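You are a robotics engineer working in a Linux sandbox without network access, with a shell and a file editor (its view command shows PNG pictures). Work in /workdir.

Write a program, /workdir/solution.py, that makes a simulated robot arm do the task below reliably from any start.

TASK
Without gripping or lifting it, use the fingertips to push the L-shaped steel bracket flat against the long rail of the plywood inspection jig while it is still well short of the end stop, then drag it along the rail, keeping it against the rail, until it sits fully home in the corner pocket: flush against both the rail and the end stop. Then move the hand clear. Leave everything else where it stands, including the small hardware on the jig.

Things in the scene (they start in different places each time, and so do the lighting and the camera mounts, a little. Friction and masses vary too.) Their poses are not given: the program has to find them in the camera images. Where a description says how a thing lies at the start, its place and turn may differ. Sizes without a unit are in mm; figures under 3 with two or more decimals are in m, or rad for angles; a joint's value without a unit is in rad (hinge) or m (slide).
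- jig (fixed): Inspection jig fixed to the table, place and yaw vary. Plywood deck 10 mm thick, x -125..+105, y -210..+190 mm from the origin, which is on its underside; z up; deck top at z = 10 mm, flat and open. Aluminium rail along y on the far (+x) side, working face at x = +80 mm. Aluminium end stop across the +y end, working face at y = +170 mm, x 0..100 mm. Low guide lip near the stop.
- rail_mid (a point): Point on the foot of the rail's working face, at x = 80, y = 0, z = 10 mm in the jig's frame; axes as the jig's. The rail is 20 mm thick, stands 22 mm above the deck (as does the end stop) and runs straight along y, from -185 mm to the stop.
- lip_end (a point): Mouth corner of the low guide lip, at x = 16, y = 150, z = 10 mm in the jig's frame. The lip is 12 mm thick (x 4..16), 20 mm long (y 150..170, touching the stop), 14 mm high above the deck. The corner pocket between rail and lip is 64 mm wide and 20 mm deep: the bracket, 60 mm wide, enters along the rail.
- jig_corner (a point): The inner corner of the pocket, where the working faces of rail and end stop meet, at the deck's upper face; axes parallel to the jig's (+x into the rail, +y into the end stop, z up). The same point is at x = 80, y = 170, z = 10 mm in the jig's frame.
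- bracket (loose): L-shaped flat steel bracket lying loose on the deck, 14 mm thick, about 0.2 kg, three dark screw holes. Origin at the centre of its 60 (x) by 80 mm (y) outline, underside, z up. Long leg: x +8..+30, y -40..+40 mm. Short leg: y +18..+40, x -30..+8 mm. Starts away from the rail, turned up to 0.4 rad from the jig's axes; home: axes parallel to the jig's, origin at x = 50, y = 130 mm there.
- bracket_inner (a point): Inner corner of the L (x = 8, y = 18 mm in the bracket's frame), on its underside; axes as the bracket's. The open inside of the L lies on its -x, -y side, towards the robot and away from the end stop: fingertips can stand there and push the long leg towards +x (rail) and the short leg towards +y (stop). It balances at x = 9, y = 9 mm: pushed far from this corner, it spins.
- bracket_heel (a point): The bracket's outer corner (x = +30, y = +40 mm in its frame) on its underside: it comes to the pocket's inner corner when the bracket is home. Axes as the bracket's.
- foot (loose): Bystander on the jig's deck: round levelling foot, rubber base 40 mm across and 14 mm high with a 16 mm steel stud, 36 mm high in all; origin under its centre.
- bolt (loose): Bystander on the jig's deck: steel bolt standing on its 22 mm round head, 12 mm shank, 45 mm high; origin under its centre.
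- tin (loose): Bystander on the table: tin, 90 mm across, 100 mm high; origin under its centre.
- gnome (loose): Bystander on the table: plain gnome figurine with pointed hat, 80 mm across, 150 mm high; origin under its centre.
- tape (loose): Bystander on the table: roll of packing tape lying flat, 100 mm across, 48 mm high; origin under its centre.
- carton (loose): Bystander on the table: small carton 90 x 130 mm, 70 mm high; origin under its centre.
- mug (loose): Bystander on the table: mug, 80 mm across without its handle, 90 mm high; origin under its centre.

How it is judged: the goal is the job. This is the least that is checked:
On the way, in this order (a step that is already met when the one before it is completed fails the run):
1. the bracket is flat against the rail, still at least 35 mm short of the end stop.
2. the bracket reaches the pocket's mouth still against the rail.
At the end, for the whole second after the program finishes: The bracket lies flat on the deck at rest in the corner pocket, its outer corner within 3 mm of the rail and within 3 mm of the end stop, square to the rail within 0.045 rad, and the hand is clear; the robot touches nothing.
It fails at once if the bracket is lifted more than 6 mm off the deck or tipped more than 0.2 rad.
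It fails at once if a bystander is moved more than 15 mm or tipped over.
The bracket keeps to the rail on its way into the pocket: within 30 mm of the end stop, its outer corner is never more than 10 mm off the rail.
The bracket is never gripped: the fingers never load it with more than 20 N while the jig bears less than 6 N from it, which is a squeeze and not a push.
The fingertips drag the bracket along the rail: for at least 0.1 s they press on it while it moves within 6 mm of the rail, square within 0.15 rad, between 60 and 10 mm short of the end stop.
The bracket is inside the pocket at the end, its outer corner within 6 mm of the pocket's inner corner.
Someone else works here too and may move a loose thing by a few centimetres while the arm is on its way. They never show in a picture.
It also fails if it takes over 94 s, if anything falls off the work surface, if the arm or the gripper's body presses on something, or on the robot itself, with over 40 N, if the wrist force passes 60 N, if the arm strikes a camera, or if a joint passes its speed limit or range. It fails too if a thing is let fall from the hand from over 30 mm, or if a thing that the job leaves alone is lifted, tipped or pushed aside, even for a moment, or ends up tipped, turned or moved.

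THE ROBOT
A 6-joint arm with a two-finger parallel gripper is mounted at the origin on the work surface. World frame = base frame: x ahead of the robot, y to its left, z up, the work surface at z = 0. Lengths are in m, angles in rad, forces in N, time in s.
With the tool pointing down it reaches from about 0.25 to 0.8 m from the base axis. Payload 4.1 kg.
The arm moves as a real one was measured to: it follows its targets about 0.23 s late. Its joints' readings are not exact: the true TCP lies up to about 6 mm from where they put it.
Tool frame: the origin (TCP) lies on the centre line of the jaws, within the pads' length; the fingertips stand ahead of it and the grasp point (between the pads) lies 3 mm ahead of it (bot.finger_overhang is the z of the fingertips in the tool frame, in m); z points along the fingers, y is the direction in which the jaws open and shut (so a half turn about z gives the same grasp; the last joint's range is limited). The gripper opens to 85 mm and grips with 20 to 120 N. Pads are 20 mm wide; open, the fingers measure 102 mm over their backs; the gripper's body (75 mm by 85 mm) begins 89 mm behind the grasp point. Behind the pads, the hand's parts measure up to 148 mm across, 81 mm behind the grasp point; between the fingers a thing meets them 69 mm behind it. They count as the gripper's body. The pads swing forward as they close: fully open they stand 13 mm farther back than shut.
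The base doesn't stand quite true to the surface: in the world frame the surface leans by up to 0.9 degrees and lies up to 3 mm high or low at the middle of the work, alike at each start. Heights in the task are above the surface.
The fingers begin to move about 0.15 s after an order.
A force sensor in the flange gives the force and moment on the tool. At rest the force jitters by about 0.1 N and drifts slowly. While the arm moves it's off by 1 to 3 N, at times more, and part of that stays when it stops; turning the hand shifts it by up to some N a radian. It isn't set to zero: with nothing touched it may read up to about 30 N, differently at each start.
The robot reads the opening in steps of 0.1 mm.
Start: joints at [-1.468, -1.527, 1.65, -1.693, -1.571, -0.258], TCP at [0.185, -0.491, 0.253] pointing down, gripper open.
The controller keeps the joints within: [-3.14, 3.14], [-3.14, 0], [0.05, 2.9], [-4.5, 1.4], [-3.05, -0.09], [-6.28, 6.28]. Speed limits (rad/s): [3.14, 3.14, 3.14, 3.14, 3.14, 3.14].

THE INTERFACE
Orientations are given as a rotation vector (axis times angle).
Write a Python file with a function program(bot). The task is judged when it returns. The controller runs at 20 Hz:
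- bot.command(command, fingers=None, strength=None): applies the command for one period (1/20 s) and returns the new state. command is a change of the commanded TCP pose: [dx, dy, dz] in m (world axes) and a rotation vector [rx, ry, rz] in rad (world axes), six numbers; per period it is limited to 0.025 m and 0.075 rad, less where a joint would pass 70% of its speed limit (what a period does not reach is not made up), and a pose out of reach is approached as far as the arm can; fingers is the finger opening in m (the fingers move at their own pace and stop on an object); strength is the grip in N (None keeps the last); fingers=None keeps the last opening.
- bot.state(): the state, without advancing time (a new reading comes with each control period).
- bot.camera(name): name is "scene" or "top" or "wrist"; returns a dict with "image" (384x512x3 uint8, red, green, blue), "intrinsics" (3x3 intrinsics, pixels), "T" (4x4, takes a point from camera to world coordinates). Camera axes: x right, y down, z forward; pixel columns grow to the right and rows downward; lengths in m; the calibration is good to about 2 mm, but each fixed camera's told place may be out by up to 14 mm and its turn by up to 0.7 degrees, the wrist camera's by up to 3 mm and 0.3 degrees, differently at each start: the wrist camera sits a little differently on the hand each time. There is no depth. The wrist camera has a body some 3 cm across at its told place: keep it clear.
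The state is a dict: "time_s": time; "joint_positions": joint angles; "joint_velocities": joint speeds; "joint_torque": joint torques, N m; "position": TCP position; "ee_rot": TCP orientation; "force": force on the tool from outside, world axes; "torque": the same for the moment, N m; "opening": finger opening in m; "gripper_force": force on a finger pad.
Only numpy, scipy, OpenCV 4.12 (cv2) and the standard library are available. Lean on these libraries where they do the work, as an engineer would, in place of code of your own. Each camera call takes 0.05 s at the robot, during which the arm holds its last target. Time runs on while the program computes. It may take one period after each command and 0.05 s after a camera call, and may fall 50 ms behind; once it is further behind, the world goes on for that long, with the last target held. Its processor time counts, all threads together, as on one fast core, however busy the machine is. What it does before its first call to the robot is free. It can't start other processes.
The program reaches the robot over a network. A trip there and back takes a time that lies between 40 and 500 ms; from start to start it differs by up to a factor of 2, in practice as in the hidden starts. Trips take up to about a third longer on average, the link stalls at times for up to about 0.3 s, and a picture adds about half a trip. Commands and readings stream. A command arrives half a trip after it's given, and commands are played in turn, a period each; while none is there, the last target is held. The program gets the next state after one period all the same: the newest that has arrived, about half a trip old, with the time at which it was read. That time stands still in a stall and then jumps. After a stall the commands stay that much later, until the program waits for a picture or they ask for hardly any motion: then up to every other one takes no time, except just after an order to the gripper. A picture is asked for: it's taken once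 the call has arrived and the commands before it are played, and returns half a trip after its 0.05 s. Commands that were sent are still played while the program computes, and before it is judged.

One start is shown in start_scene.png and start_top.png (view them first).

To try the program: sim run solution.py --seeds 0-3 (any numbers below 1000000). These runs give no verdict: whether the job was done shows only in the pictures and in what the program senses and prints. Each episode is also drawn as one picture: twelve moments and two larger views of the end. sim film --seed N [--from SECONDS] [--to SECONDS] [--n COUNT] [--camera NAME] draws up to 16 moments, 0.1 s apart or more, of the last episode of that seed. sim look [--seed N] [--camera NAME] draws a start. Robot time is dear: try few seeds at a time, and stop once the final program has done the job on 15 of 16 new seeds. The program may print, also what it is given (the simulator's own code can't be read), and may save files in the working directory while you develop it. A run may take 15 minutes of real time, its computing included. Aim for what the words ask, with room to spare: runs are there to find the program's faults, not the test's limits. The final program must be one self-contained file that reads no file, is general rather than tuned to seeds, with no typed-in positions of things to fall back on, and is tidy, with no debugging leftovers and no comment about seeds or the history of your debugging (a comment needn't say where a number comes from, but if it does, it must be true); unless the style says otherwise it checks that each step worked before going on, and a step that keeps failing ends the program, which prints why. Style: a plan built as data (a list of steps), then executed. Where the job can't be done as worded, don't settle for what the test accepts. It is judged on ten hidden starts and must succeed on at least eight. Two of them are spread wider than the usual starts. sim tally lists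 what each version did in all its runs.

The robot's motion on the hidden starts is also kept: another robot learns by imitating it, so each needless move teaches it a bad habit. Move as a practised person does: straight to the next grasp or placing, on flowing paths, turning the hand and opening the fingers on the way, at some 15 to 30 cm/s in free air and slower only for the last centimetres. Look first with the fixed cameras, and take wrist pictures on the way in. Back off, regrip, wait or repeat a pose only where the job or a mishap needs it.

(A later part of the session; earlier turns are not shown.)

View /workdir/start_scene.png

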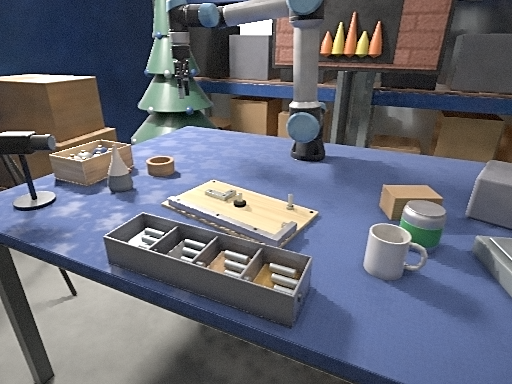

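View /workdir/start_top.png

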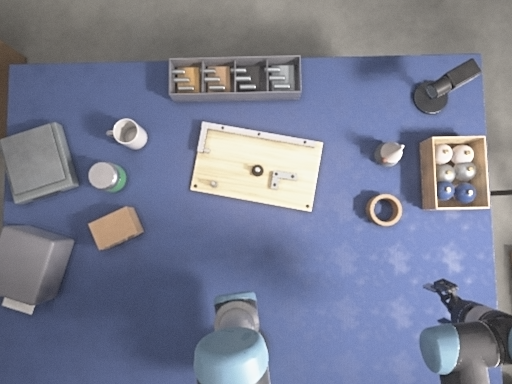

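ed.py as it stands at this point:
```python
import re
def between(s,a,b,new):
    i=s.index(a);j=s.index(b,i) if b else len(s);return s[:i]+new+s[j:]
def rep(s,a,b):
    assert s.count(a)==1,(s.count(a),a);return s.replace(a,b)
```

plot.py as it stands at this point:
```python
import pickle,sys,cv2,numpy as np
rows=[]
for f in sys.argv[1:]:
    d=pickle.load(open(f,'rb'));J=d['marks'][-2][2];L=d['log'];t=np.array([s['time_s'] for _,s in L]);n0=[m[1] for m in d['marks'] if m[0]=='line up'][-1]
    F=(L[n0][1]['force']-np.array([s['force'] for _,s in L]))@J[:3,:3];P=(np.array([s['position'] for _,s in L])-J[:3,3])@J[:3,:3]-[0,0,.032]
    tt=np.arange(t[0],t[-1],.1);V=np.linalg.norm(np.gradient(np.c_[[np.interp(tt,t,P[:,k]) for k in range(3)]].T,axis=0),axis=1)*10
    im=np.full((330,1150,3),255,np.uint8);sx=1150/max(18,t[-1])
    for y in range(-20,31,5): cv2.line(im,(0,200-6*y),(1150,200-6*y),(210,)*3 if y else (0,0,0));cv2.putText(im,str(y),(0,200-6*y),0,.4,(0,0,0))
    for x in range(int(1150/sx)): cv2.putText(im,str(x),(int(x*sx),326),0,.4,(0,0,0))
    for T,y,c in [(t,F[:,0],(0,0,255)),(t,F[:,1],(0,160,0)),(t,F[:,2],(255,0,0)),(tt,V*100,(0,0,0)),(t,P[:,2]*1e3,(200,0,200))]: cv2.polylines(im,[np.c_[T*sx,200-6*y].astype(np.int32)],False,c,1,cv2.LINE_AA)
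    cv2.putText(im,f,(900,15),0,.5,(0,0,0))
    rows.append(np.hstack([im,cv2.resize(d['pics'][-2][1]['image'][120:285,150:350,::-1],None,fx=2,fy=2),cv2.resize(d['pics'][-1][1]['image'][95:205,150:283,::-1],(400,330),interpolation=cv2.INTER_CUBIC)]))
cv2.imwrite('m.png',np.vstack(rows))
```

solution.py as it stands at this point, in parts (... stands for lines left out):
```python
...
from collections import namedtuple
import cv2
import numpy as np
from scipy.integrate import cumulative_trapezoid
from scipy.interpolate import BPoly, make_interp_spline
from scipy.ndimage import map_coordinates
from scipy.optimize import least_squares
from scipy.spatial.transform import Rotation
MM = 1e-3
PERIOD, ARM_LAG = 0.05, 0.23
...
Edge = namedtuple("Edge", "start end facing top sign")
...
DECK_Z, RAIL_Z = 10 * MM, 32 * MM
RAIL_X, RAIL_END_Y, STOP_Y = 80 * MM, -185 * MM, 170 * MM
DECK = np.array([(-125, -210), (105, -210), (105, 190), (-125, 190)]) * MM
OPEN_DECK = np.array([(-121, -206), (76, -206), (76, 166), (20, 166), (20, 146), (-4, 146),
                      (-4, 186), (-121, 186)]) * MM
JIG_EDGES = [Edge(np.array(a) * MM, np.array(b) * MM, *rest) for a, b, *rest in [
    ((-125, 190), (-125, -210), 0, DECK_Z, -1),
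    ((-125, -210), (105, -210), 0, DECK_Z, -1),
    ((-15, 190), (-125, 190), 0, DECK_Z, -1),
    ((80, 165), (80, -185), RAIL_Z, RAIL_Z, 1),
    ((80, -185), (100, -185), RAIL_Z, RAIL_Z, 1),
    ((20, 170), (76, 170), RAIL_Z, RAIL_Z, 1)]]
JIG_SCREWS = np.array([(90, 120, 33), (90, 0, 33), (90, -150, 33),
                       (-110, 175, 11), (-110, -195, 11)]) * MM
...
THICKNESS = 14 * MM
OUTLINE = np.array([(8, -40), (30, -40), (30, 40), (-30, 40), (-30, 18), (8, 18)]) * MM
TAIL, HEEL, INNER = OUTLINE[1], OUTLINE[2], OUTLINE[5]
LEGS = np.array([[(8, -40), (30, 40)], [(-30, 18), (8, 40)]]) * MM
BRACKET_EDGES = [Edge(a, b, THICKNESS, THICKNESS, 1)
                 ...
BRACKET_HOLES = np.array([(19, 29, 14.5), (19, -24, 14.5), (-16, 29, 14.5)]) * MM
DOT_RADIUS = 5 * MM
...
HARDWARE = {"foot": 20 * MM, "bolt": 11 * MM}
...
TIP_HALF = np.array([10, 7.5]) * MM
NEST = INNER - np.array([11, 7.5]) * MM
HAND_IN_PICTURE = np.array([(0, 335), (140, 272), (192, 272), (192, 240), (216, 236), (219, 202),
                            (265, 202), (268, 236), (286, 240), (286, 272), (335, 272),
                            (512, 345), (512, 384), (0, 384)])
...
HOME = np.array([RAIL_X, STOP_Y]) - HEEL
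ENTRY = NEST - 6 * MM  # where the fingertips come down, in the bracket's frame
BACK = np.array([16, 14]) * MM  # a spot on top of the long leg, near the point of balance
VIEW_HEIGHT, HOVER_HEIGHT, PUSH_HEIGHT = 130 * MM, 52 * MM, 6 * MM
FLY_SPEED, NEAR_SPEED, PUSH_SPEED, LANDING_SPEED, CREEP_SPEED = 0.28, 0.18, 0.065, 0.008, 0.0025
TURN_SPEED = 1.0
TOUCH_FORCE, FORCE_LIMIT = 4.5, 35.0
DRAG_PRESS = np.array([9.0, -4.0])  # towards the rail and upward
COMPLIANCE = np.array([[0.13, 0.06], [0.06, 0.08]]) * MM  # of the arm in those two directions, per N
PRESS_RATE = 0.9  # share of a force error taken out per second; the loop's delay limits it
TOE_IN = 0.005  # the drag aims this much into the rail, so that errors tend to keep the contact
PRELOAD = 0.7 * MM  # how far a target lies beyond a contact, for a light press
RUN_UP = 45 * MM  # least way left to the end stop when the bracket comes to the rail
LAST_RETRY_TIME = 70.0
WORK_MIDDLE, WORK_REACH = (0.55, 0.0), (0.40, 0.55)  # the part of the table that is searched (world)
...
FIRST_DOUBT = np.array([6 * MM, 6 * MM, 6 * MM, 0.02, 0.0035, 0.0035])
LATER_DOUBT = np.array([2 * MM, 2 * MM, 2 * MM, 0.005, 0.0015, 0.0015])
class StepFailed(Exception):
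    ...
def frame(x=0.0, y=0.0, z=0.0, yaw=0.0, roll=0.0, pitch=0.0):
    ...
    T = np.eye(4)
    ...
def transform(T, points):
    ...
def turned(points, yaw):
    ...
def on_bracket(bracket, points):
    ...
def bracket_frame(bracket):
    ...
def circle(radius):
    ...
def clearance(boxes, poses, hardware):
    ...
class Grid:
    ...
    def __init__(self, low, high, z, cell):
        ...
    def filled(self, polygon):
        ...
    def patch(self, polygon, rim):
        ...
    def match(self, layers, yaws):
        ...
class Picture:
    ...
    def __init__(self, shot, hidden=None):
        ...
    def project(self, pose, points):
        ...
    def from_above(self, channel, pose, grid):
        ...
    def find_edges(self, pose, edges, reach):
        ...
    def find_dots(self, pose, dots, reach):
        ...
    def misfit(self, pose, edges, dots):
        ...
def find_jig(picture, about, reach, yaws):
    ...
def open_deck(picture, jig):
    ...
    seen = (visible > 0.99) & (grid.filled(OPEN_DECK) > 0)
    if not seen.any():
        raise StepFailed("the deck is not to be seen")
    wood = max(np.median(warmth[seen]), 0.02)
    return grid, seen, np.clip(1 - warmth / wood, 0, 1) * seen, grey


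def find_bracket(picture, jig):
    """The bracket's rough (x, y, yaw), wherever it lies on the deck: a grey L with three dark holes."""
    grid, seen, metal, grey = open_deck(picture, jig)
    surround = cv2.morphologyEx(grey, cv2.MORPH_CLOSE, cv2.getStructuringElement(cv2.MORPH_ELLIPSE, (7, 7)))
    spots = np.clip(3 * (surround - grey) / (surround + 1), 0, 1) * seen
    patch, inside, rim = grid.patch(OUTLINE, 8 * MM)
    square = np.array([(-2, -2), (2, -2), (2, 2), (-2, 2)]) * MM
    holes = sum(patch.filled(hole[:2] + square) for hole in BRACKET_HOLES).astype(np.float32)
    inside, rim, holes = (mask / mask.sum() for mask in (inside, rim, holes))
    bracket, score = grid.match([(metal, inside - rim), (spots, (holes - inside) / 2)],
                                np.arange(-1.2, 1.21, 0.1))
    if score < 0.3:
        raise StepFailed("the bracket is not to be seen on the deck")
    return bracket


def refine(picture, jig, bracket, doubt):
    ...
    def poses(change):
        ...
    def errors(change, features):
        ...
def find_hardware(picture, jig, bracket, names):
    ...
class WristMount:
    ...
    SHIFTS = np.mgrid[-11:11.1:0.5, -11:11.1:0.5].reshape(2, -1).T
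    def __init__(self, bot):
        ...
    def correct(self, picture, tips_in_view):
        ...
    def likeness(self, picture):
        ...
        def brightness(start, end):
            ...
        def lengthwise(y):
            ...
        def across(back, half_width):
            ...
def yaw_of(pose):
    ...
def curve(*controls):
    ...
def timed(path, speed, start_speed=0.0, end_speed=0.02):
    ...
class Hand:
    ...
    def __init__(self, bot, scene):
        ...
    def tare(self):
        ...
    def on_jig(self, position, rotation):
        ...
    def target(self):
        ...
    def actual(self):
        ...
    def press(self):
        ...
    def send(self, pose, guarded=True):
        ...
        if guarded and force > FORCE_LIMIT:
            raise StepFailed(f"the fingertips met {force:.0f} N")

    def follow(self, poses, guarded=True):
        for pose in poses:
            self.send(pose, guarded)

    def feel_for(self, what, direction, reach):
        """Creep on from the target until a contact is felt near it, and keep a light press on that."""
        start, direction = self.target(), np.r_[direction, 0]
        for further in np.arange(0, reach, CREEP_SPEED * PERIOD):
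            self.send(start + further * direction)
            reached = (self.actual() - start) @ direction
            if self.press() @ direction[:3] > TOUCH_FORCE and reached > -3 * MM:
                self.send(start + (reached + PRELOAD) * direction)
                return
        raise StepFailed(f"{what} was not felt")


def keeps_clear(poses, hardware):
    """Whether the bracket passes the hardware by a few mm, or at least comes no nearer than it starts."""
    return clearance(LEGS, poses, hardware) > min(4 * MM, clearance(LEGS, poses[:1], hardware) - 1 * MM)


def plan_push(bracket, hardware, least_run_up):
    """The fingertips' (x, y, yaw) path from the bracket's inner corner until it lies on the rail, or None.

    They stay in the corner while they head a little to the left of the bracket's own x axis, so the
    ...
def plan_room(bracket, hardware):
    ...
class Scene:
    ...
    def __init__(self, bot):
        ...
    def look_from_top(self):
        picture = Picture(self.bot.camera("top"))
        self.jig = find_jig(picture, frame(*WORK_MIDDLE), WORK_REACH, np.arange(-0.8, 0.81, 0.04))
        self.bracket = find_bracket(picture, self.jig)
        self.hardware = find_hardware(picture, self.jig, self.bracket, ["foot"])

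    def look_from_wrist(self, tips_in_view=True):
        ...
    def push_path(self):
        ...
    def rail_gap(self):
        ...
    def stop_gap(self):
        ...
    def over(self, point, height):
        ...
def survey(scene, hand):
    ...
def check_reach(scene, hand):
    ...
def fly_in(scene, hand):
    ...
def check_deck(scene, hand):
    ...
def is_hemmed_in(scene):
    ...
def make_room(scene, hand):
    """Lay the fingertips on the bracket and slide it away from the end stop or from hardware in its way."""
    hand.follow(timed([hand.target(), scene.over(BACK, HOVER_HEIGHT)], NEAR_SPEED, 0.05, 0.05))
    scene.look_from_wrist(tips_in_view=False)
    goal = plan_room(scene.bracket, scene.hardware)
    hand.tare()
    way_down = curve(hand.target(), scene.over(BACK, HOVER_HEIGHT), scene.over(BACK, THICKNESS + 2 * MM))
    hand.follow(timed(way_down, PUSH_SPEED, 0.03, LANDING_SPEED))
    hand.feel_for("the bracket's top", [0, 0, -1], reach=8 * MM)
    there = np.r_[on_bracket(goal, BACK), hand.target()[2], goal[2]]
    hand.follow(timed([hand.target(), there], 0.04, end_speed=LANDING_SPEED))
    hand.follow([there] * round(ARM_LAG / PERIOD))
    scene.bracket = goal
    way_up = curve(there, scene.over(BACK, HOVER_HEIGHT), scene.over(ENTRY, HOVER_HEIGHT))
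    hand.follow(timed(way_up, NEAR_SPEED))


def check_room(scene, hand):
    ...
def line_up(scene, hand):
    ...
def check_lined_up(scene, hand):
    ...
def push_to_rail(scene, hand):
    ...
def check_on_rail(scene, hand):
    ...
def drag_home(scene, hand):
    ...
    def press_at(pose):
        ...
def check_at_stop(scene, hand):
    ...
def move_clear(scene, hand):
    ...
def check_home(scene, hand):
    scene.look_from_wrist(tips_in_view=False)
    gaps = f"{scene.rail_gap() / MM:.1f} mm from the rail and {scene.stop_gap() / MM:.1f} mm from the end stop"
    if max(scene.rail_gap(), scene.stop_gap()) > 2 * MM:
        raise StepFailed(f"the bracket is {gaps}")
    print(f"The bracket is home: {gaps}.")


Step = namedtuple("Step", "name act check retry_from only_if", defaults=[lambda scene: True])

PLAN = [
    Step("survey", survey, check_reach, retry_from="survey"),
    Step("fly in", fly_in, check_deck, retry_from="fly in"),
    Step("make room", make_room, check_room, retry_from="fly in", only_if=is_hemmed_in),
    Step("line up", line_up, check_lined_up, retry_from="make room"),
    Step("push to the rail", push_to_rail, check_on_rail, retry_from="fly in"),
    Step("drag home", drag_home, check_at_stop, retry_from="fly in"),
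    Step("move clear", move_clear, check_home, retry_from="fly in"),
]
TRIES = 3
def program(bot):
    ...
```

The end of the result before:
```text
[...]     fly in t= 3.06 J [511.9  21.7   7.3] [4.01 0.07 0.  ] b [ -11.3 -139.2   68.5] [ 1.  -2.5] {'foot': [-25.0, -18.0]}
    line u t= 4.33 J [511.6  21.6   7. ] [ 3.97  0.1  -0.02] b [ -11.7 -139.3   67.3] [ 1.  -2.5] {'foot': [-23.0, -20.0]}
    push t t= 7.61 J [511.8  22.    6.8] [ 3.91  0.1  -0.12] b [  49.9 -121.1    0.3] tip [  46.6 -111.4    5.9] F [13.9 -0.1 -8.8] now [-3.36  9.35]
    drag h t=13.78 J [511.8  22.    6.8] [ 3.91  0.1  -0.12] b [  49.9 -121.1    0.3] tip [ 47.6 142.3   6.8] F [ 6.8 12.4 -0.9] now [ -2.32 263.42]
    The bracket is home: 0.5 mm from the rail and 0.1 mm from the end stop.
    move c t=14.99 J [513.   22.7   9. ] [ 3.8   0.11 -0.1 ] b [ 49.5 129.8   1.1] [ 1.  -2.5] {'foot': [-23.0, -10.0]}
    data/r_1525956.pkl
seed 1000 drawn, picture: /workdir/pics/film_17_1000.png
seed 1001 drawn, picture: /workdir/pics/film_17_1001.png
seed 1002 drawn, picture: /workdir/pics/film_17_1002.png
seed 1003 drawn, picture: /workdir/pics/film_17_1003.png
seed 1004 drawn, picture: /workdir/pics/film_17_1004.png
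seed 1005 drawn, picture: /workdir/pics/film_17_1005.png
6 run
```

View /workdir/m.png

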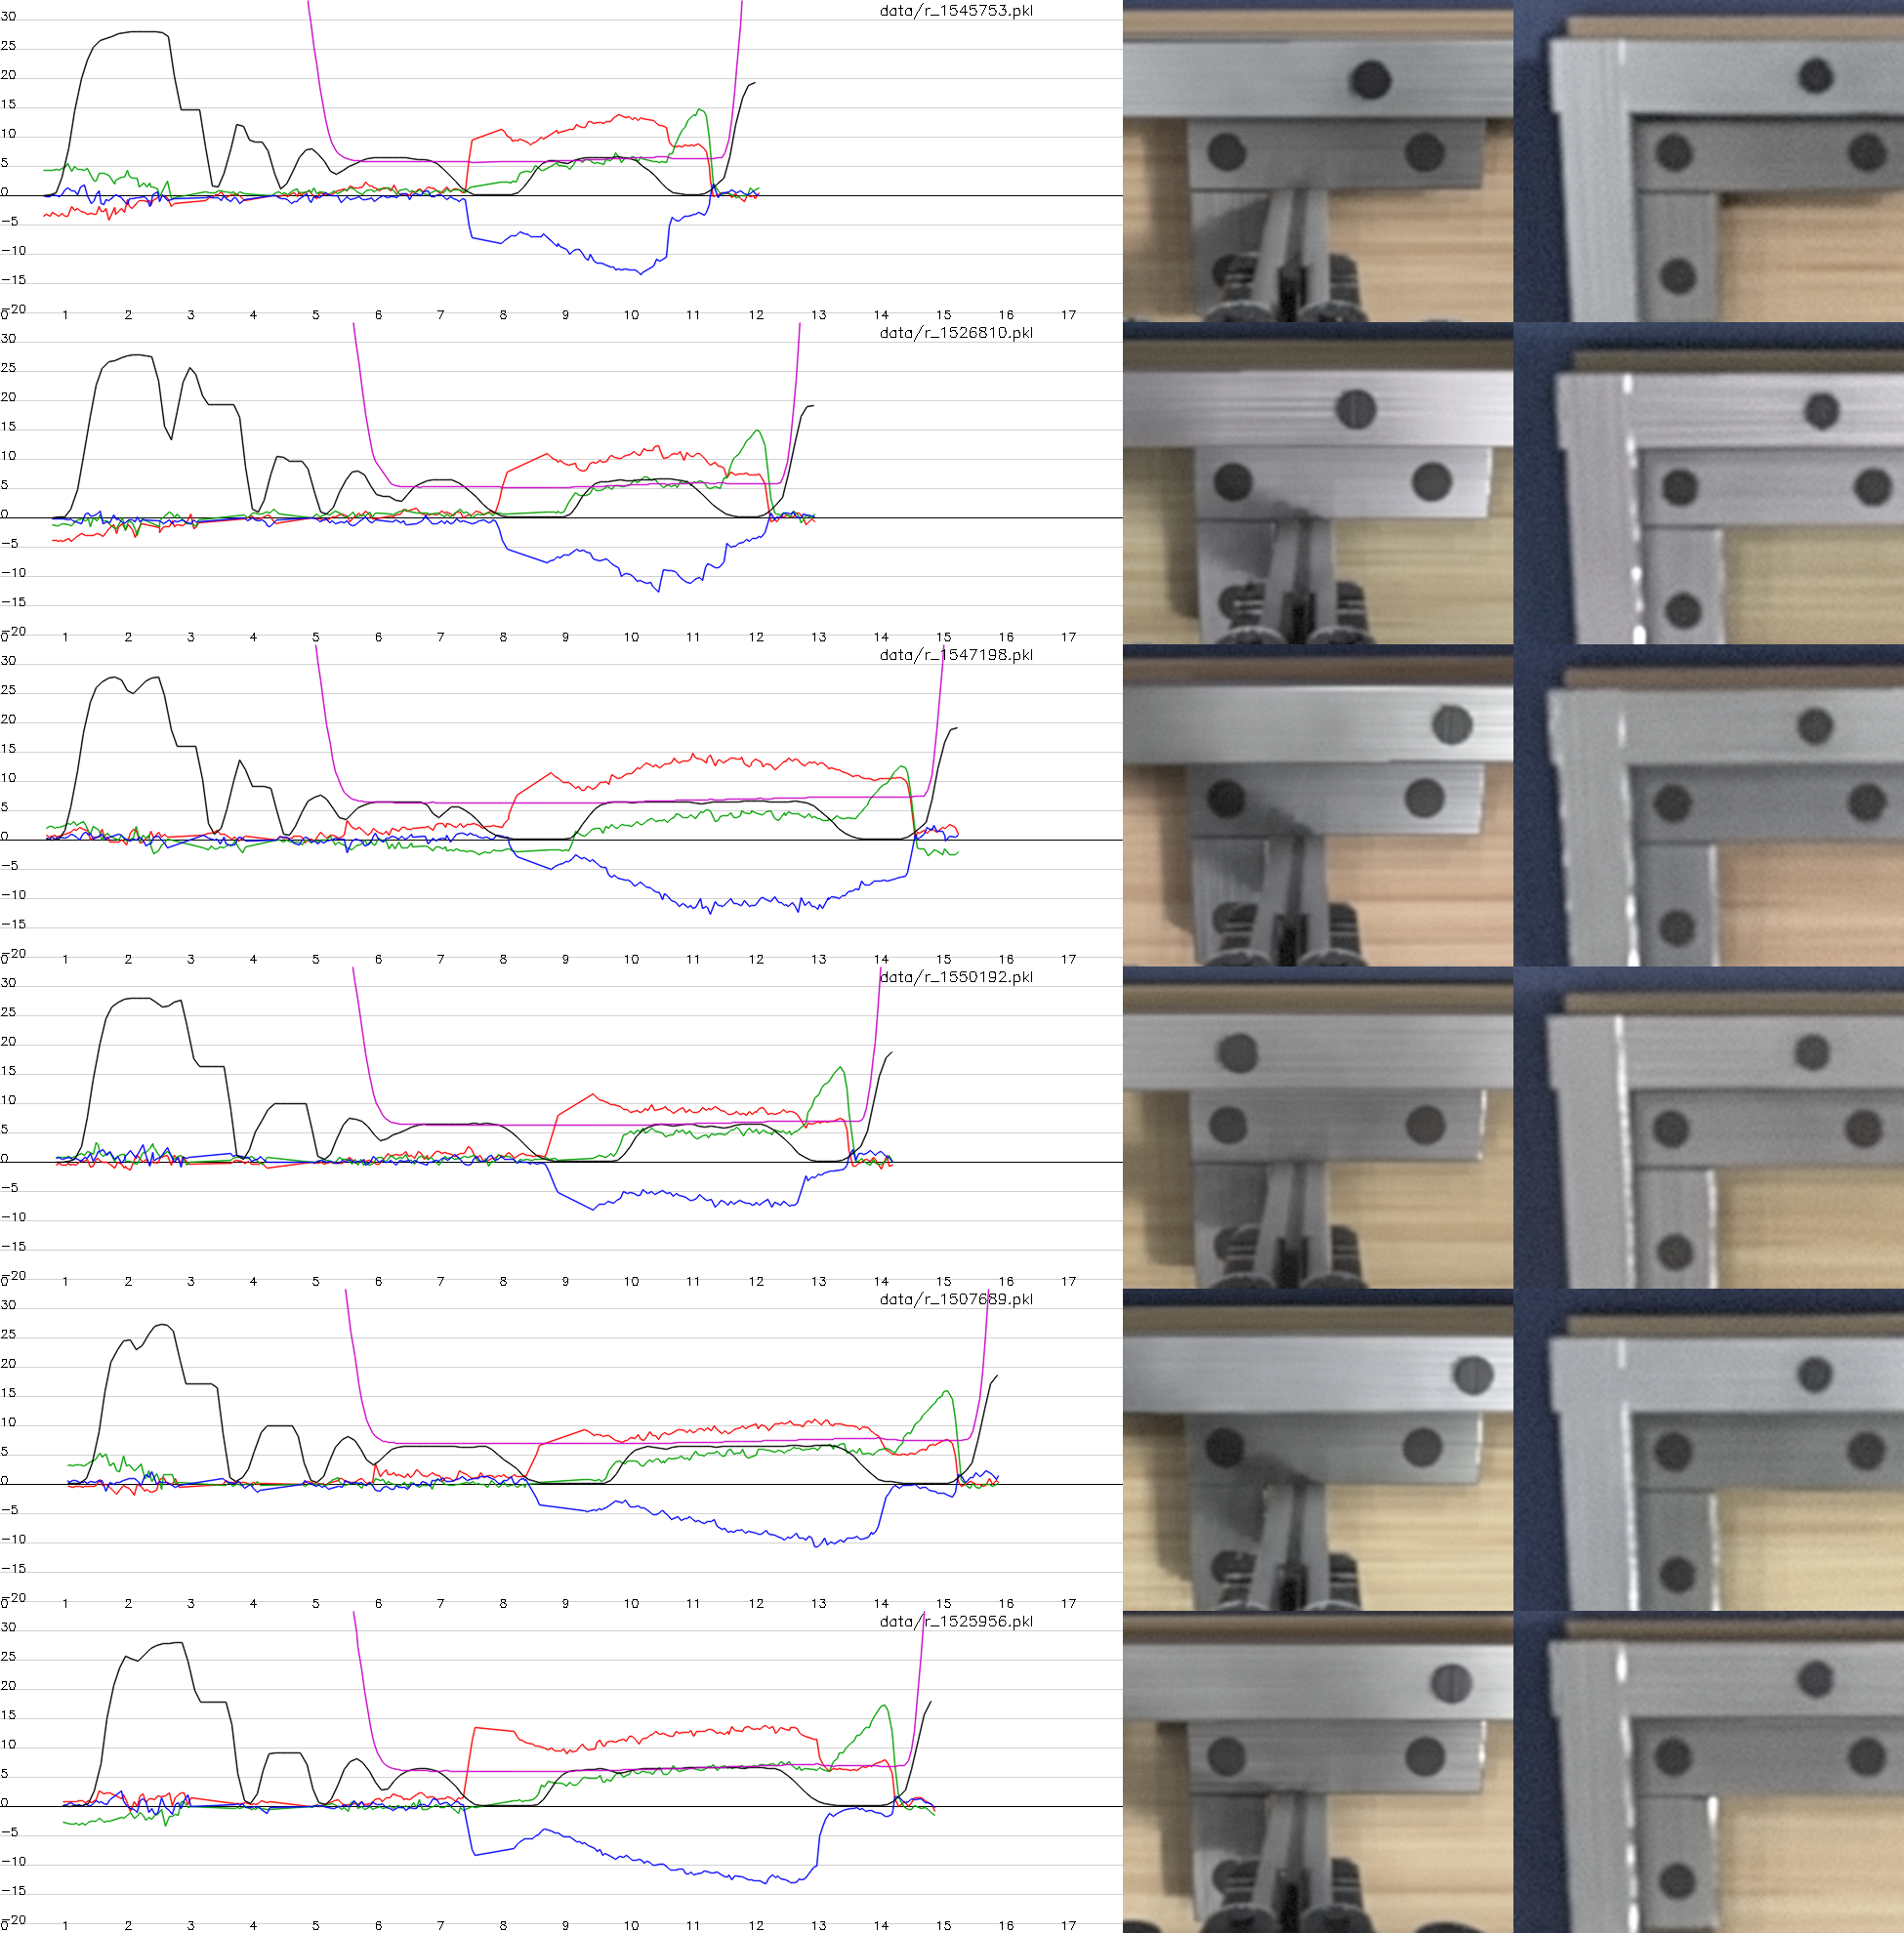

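```bash
cd /workdir; cat > e7.py <<'E'
from ed import *
s=open('solution.py').read()
s=between(s,'    def feel_for','\n\ndef keeps_clear','''    def feel_for(self, what, direction, reach):
        """Creep on from the target until a contact is felt near it, and keep a light press on that.

        The target only advances while it is just ahead of the arm, which bounds the force despite the delay.
        """
        start, direction, further = self.target(), np.r_[direction, 0], 0.0
        for _ in range(round(2 * reach / CREEP_SPEED / PERIOD)):
            self.send(start + further * direction)
            reached = (self.actual() - start) @ direction
            if self.press() @ direction[:3] > TOUCH_FORCE and reached > -3 * MM:
                self.send(start + (reached + PRELOAD) * direction)
                return
            if further < min(reached + 2 * PRELOAD, reach):
                further += CREEP_SPEED * PERIOD
        raise StepFailed(f"{what} was not felt")
''')
s=rep(s,'def find_bracket(picture, jig):','def find_bracket(picture, jig, least_score=0.3):')
s=rep(s,'''    if score < 0.3:
        raise StepFailed("the bracket''','''    if score < least_score:
        raise StepFailed("the bracket''')
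s=rep(s,'find_bracket(picture, self.jig)','find_bracket(picture, self.jig, least_score=0.15)')
s=rep(s,'THICKNESS + 2 * MM))','THICKNESS + 3 * MM))')
s=rep(s,'reach=8 * MM)','reach=9 * MM)')
open('solution.py','w').write(s)
E
python3 e7.py; cat solution.py rec.py > dev.py; cat >> dev.py <<'E'
_once=set()
def _inject(st):
    def chk(scene,hand):
        st.check(scene,hand)
        if st.name in _once: return
        _once.add(st.name)
        if st.name=='survey': scene.bracket=scene.bracket+[-.04,.04,.3]
        if st.name=='fly in': scene.bracket=scene.bracket+[.02,.03,-.2]
        if st.name in('push to the rail','move clear'): raise StepFailed('INJECTED')
    return st._replace(check=chk)
PLAN=[_inject(s) for s in PLAN]
E
sim run dev.py --seeds 22 | tee run.log; cat solution.py rec.py > dev.py; for s in 165 195; do sim run dev.py --seeds $s | tee -a run.log; done; python3 plot.py $(grep -o 'data/r_.*pkl' run.log)
```

View /workdir/m.png

```text
seed 22: ran (27.16 s, 0.82 s of it while the program computed)
  peaks (forces smoothed over 0.04 s; joint_speed as a share of its limit): {'wrist_N': 17.74, 'joint_speed': 0.22}
  printed:
    survey t= 0.63 J [600.   0.   0.] [ 4.58  0.   -0.  ] b [ -5. -94. 600.] [-11. -11.] {'foot': [-45.0, -8.0]}
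    fly in t= 3.02 J [605.6   1.1   5. ] [ 4.68 -0.05 -0.15] b [ -5.8 -93.7 590.3] [1. 2.] {'foot': [-43.0, -10.0], 'bolt': [-79.0, 90.0]}
    line u t= 4.18 J [605.9   1.6   3.9] [ 4.6  -0.   -0.17] b [ -6.1 -93.5 592.2] [1.5 2. ] {'foot': [-41.0, -10.0], 'bolt': [-79.0, 90.0]}
    Step 'line up' failed because the bracket no longer lies as it did; going on from 'make room'.
    line u t= 4.97 J [605.5   1.3   3.5] [ 4.59  0.04 -0.19] b [ -6.2 -93.5 594.5] [1. 2.] {'foot': [-41.0, -12.0], 'bolt': [-79.0, 90.0]}
    push t t= 8.93 J [606.2   1.3   3.2] [ 4.52  0.05 -0.2 ] b [ 49.9 -58.9  -0.1] tip [ 47.9 -49.7   5.9] F [ 6.2  0.5 -2.6] now [-2.5   9.26]
    Step 'push to the rail' failed because INJECTED; going on from 'fly in'.
    fly in t=10.72 J [606.5   0.4   3.5] [ 4.52  0.09 -0.28] b [ 50.  -58.9  -1.5] [1. 2.] {'foot': [-41.0, -12.0], 'bolt': [-79.0, 90.0]}
    line u t=11.81 J [606.3   0.7   3.4] [ 4.52  0.11 -0.34] b [ 50.  -59.1  -1.4] [1. 2.] {'foot': [-41.0, -12.0], 'bolt': [-79.0, 90.0]}
    push t t=13.66 J [606.    1.3   3. ] [ 4.54  0.12 -0.35] b [ 50.  -59.2   1. ] tip [ 47.3 -48.9   6.3] F [ 7.5  1.2 -7.2] now [-2.47  9.72]
    drag h t=18.18 J [606.    1.3   3. ] [ 4.54  0.12 -0.35] b [ 50.  -59.2   1. ] tip [ 49.  141.4   7.6] F [ 9.4 10.3 -6.6] now [ -0.97 200.65]
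    The bracket is home: 0.3 mm from the rail and 0.2 mm from the end stop.
    move c t=19.32 J [607.9   1.6   4.5] [ 4.47  0.12 -0.34] b [ 49.8 129.7   1.5] [1. 2.] {'foot': [-39.0, -6.0], 'bolt': [-79.0, 90.0]}
    Step 'move clear' failed because INJECTED; going on from 'fly in'.
    fly in t=20.03 J [608.    1.6   4.7] [ 4.44  0.11 -0.33] b [ 49.8 129.8   0.2] [1. 2.] {'foot': [-39.0, -6.0], 'bolt': [-79.0, 90.0]}
    line u t=21.09 J [607.7   1.7   4.3] [ 4.5   0.12 -0.31] b [ 49.7 129.9   0.4] [1. 2.] {'foot': [-39.0, -6.0], 'bolt': [-79.0, 90.0]}
    push t t=23.12 J [607.5   2.    4.8] [ 4.53  0.12 -0.31] b [ 50.1 129.8   0.8] tip [ 47.2 140.2   6.2] F [ 8.7  2.3 -7.7] now [-2.49  9.92]
    drag h t=24.16 J [607.5   2.    4.8] [ 4.53  0.12 -0.31] b [ 50.1 129.8   0.8] tip [ 47.5 140.3   5.7] F [10.9  7.8 -6.9] now [-2.53 10.42]
    The bracket is home: 0.2 mm from the rail and 0.2 mm from the end stop.
    move c t=25.36 J [607.9   1.5   4.5] [ 4.45  0.13 -0.29] b [ 49.8 129.8   1.6] [1. 2.] {'foot': [-39.0, -6.0], 'bolt': [-79.0, 90.0]}
    data/r_1499040.pkl
seed 22 drawn, picture: /workdir/pics/film_18_22.png
1 run
seed 165: ran (21.16 s, 0.46 s of it while the program computed)
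  peaks (forces smoothed over 0.04 s; joint_speed as a share of its limit): {'wrist_N': 18.89, 'joint_speed': 0.31}
  printed:
    survey t= 0.91 J [505. -40.   0.] [11.46  0.   -0.  ] b [ -3.  74. 900.] [-11. -11.] {'foot': [-19.0, -150.0]}
    fly in t= 3.41 J [515.1 -35.1   5.6] [12.6   0.19 -0.33] b [ -5.1  75.7 878.7] [-0.5 -1.5] {'foot': [-21.0, -144.0], 'bolt': [-75.0, 124.0]}
    make r t=10.83 J [514.7 -34.2   5. ] [12.57  0.24 -0.32] b [  1.7  62.8 437.8] [-0.5 -1.5] {'foot': [-21.0, -144.0], 'bolt': [-71.0, 124.0]}
    line u t=11.96 J [514.8 -34.1   5.2] [12.61  0.29 -0.31] b [  1.8  62.8 437.1] [-0.5 -1.5] {'foot': [-21.0, -144.0], 'bolt': [-71.0, 124.0]}
    push t t=15.32 J [514.9 -33.8   5.2] [12.6   0.28 -0.32] b [50.  72.6  0.3] tip [47.4 80.9  6. ] F [ 5.8 -0.9 -3.5] now [-2.6   8.02]
    drag h t=17.89 J [514.9 -33.8   5.2] [12.6   0.28 -0.32] b [50.  72.6  0.3] tip [ 47.6 141.1   6. ] F [5.9 9.3 1.2] now [-2.34 68.51]
    The bracket is home: 0.4 mm from the rail and 0.1 mm from the end stop.
    move c t=19.07 J [515.4 -34.5   5.9] [12.56  0.28 -0.31] b [ 49.7 129.8   1.5] [-0.5 -1.5] {'foot': [-21.0, -144.0], 'bolt': [-71.0, 124.0]}
    data/r_1521880.pkl
seed 165 drawn, picture: /workdir/pics/film_19_165.png
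1 run
seed 195: ran (16.97 s, 0.33 s of it while the program computed)
  peaks (forces smoothed over 0.04 s; joint_speed as a share of its limit): {'wrist_N': 16.1, 'joint_speed': 0.19}
  printed:
    survey t= 0.80 J [ 495. -140.    0.] [-6.88  0.   -0.  ] b [ -91.  -86. -300.] [-11. -11.] {'foot': [-25.0, -150.0]}
    fly in t= 2.53 J [ 498.1 -141.9    6.1] [-5.61  0.   -0.14] b [ -94.6  -82.3 -288.2] [0.5 3.5] {'foot': [-29.0, -148.0], 'bolt': [-67.0, 118.0]}
    line u t= 3.83 J [ 498.8 -142.7    6.4] [-5.61  0.01 -0.15] b [ -94.8  -82.8 -286.1] [-0.5  6.5] {'foot': [-31.0, -148.0], 'bolt': [-67.0, 118.0]}
    push t t= 9.54 J [ 501.3 -142.1    5.7] [-5.63  0.01 -0.15] b [ 49.8 -27.6   0.4] tip [ 48.7 -16.2   5.9] F [ 7.3 -0.7 -3. ] now [-3.43 10.51]
    drag h t=13.77 J [ 501.3 -142.1    5.7] [-5.63  0.01 -0.15] b [ 49.8 -27.6   0.4] tip [ 47.5 141.6   7.1] F [ 8.9  9.1 -5.5] now [ -2.32 169.27]
    The bracket is home: 0.3 mm from the rail and 0.1 mm from the end stop.
    move c t=14.95 J [ 501.7 -142.3    6.8] [-5.72  0.01 -0.15] b [ 49.8 129.8   3.8] [-0.5  6.5] {'foot': [-31.0, -148.0], 'bolt': [-67.0, 118.0]}
    data/r_1528255.pkl
seed 195 drawn, picture: /workdir/pics/film_20_195.png
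1 run
```

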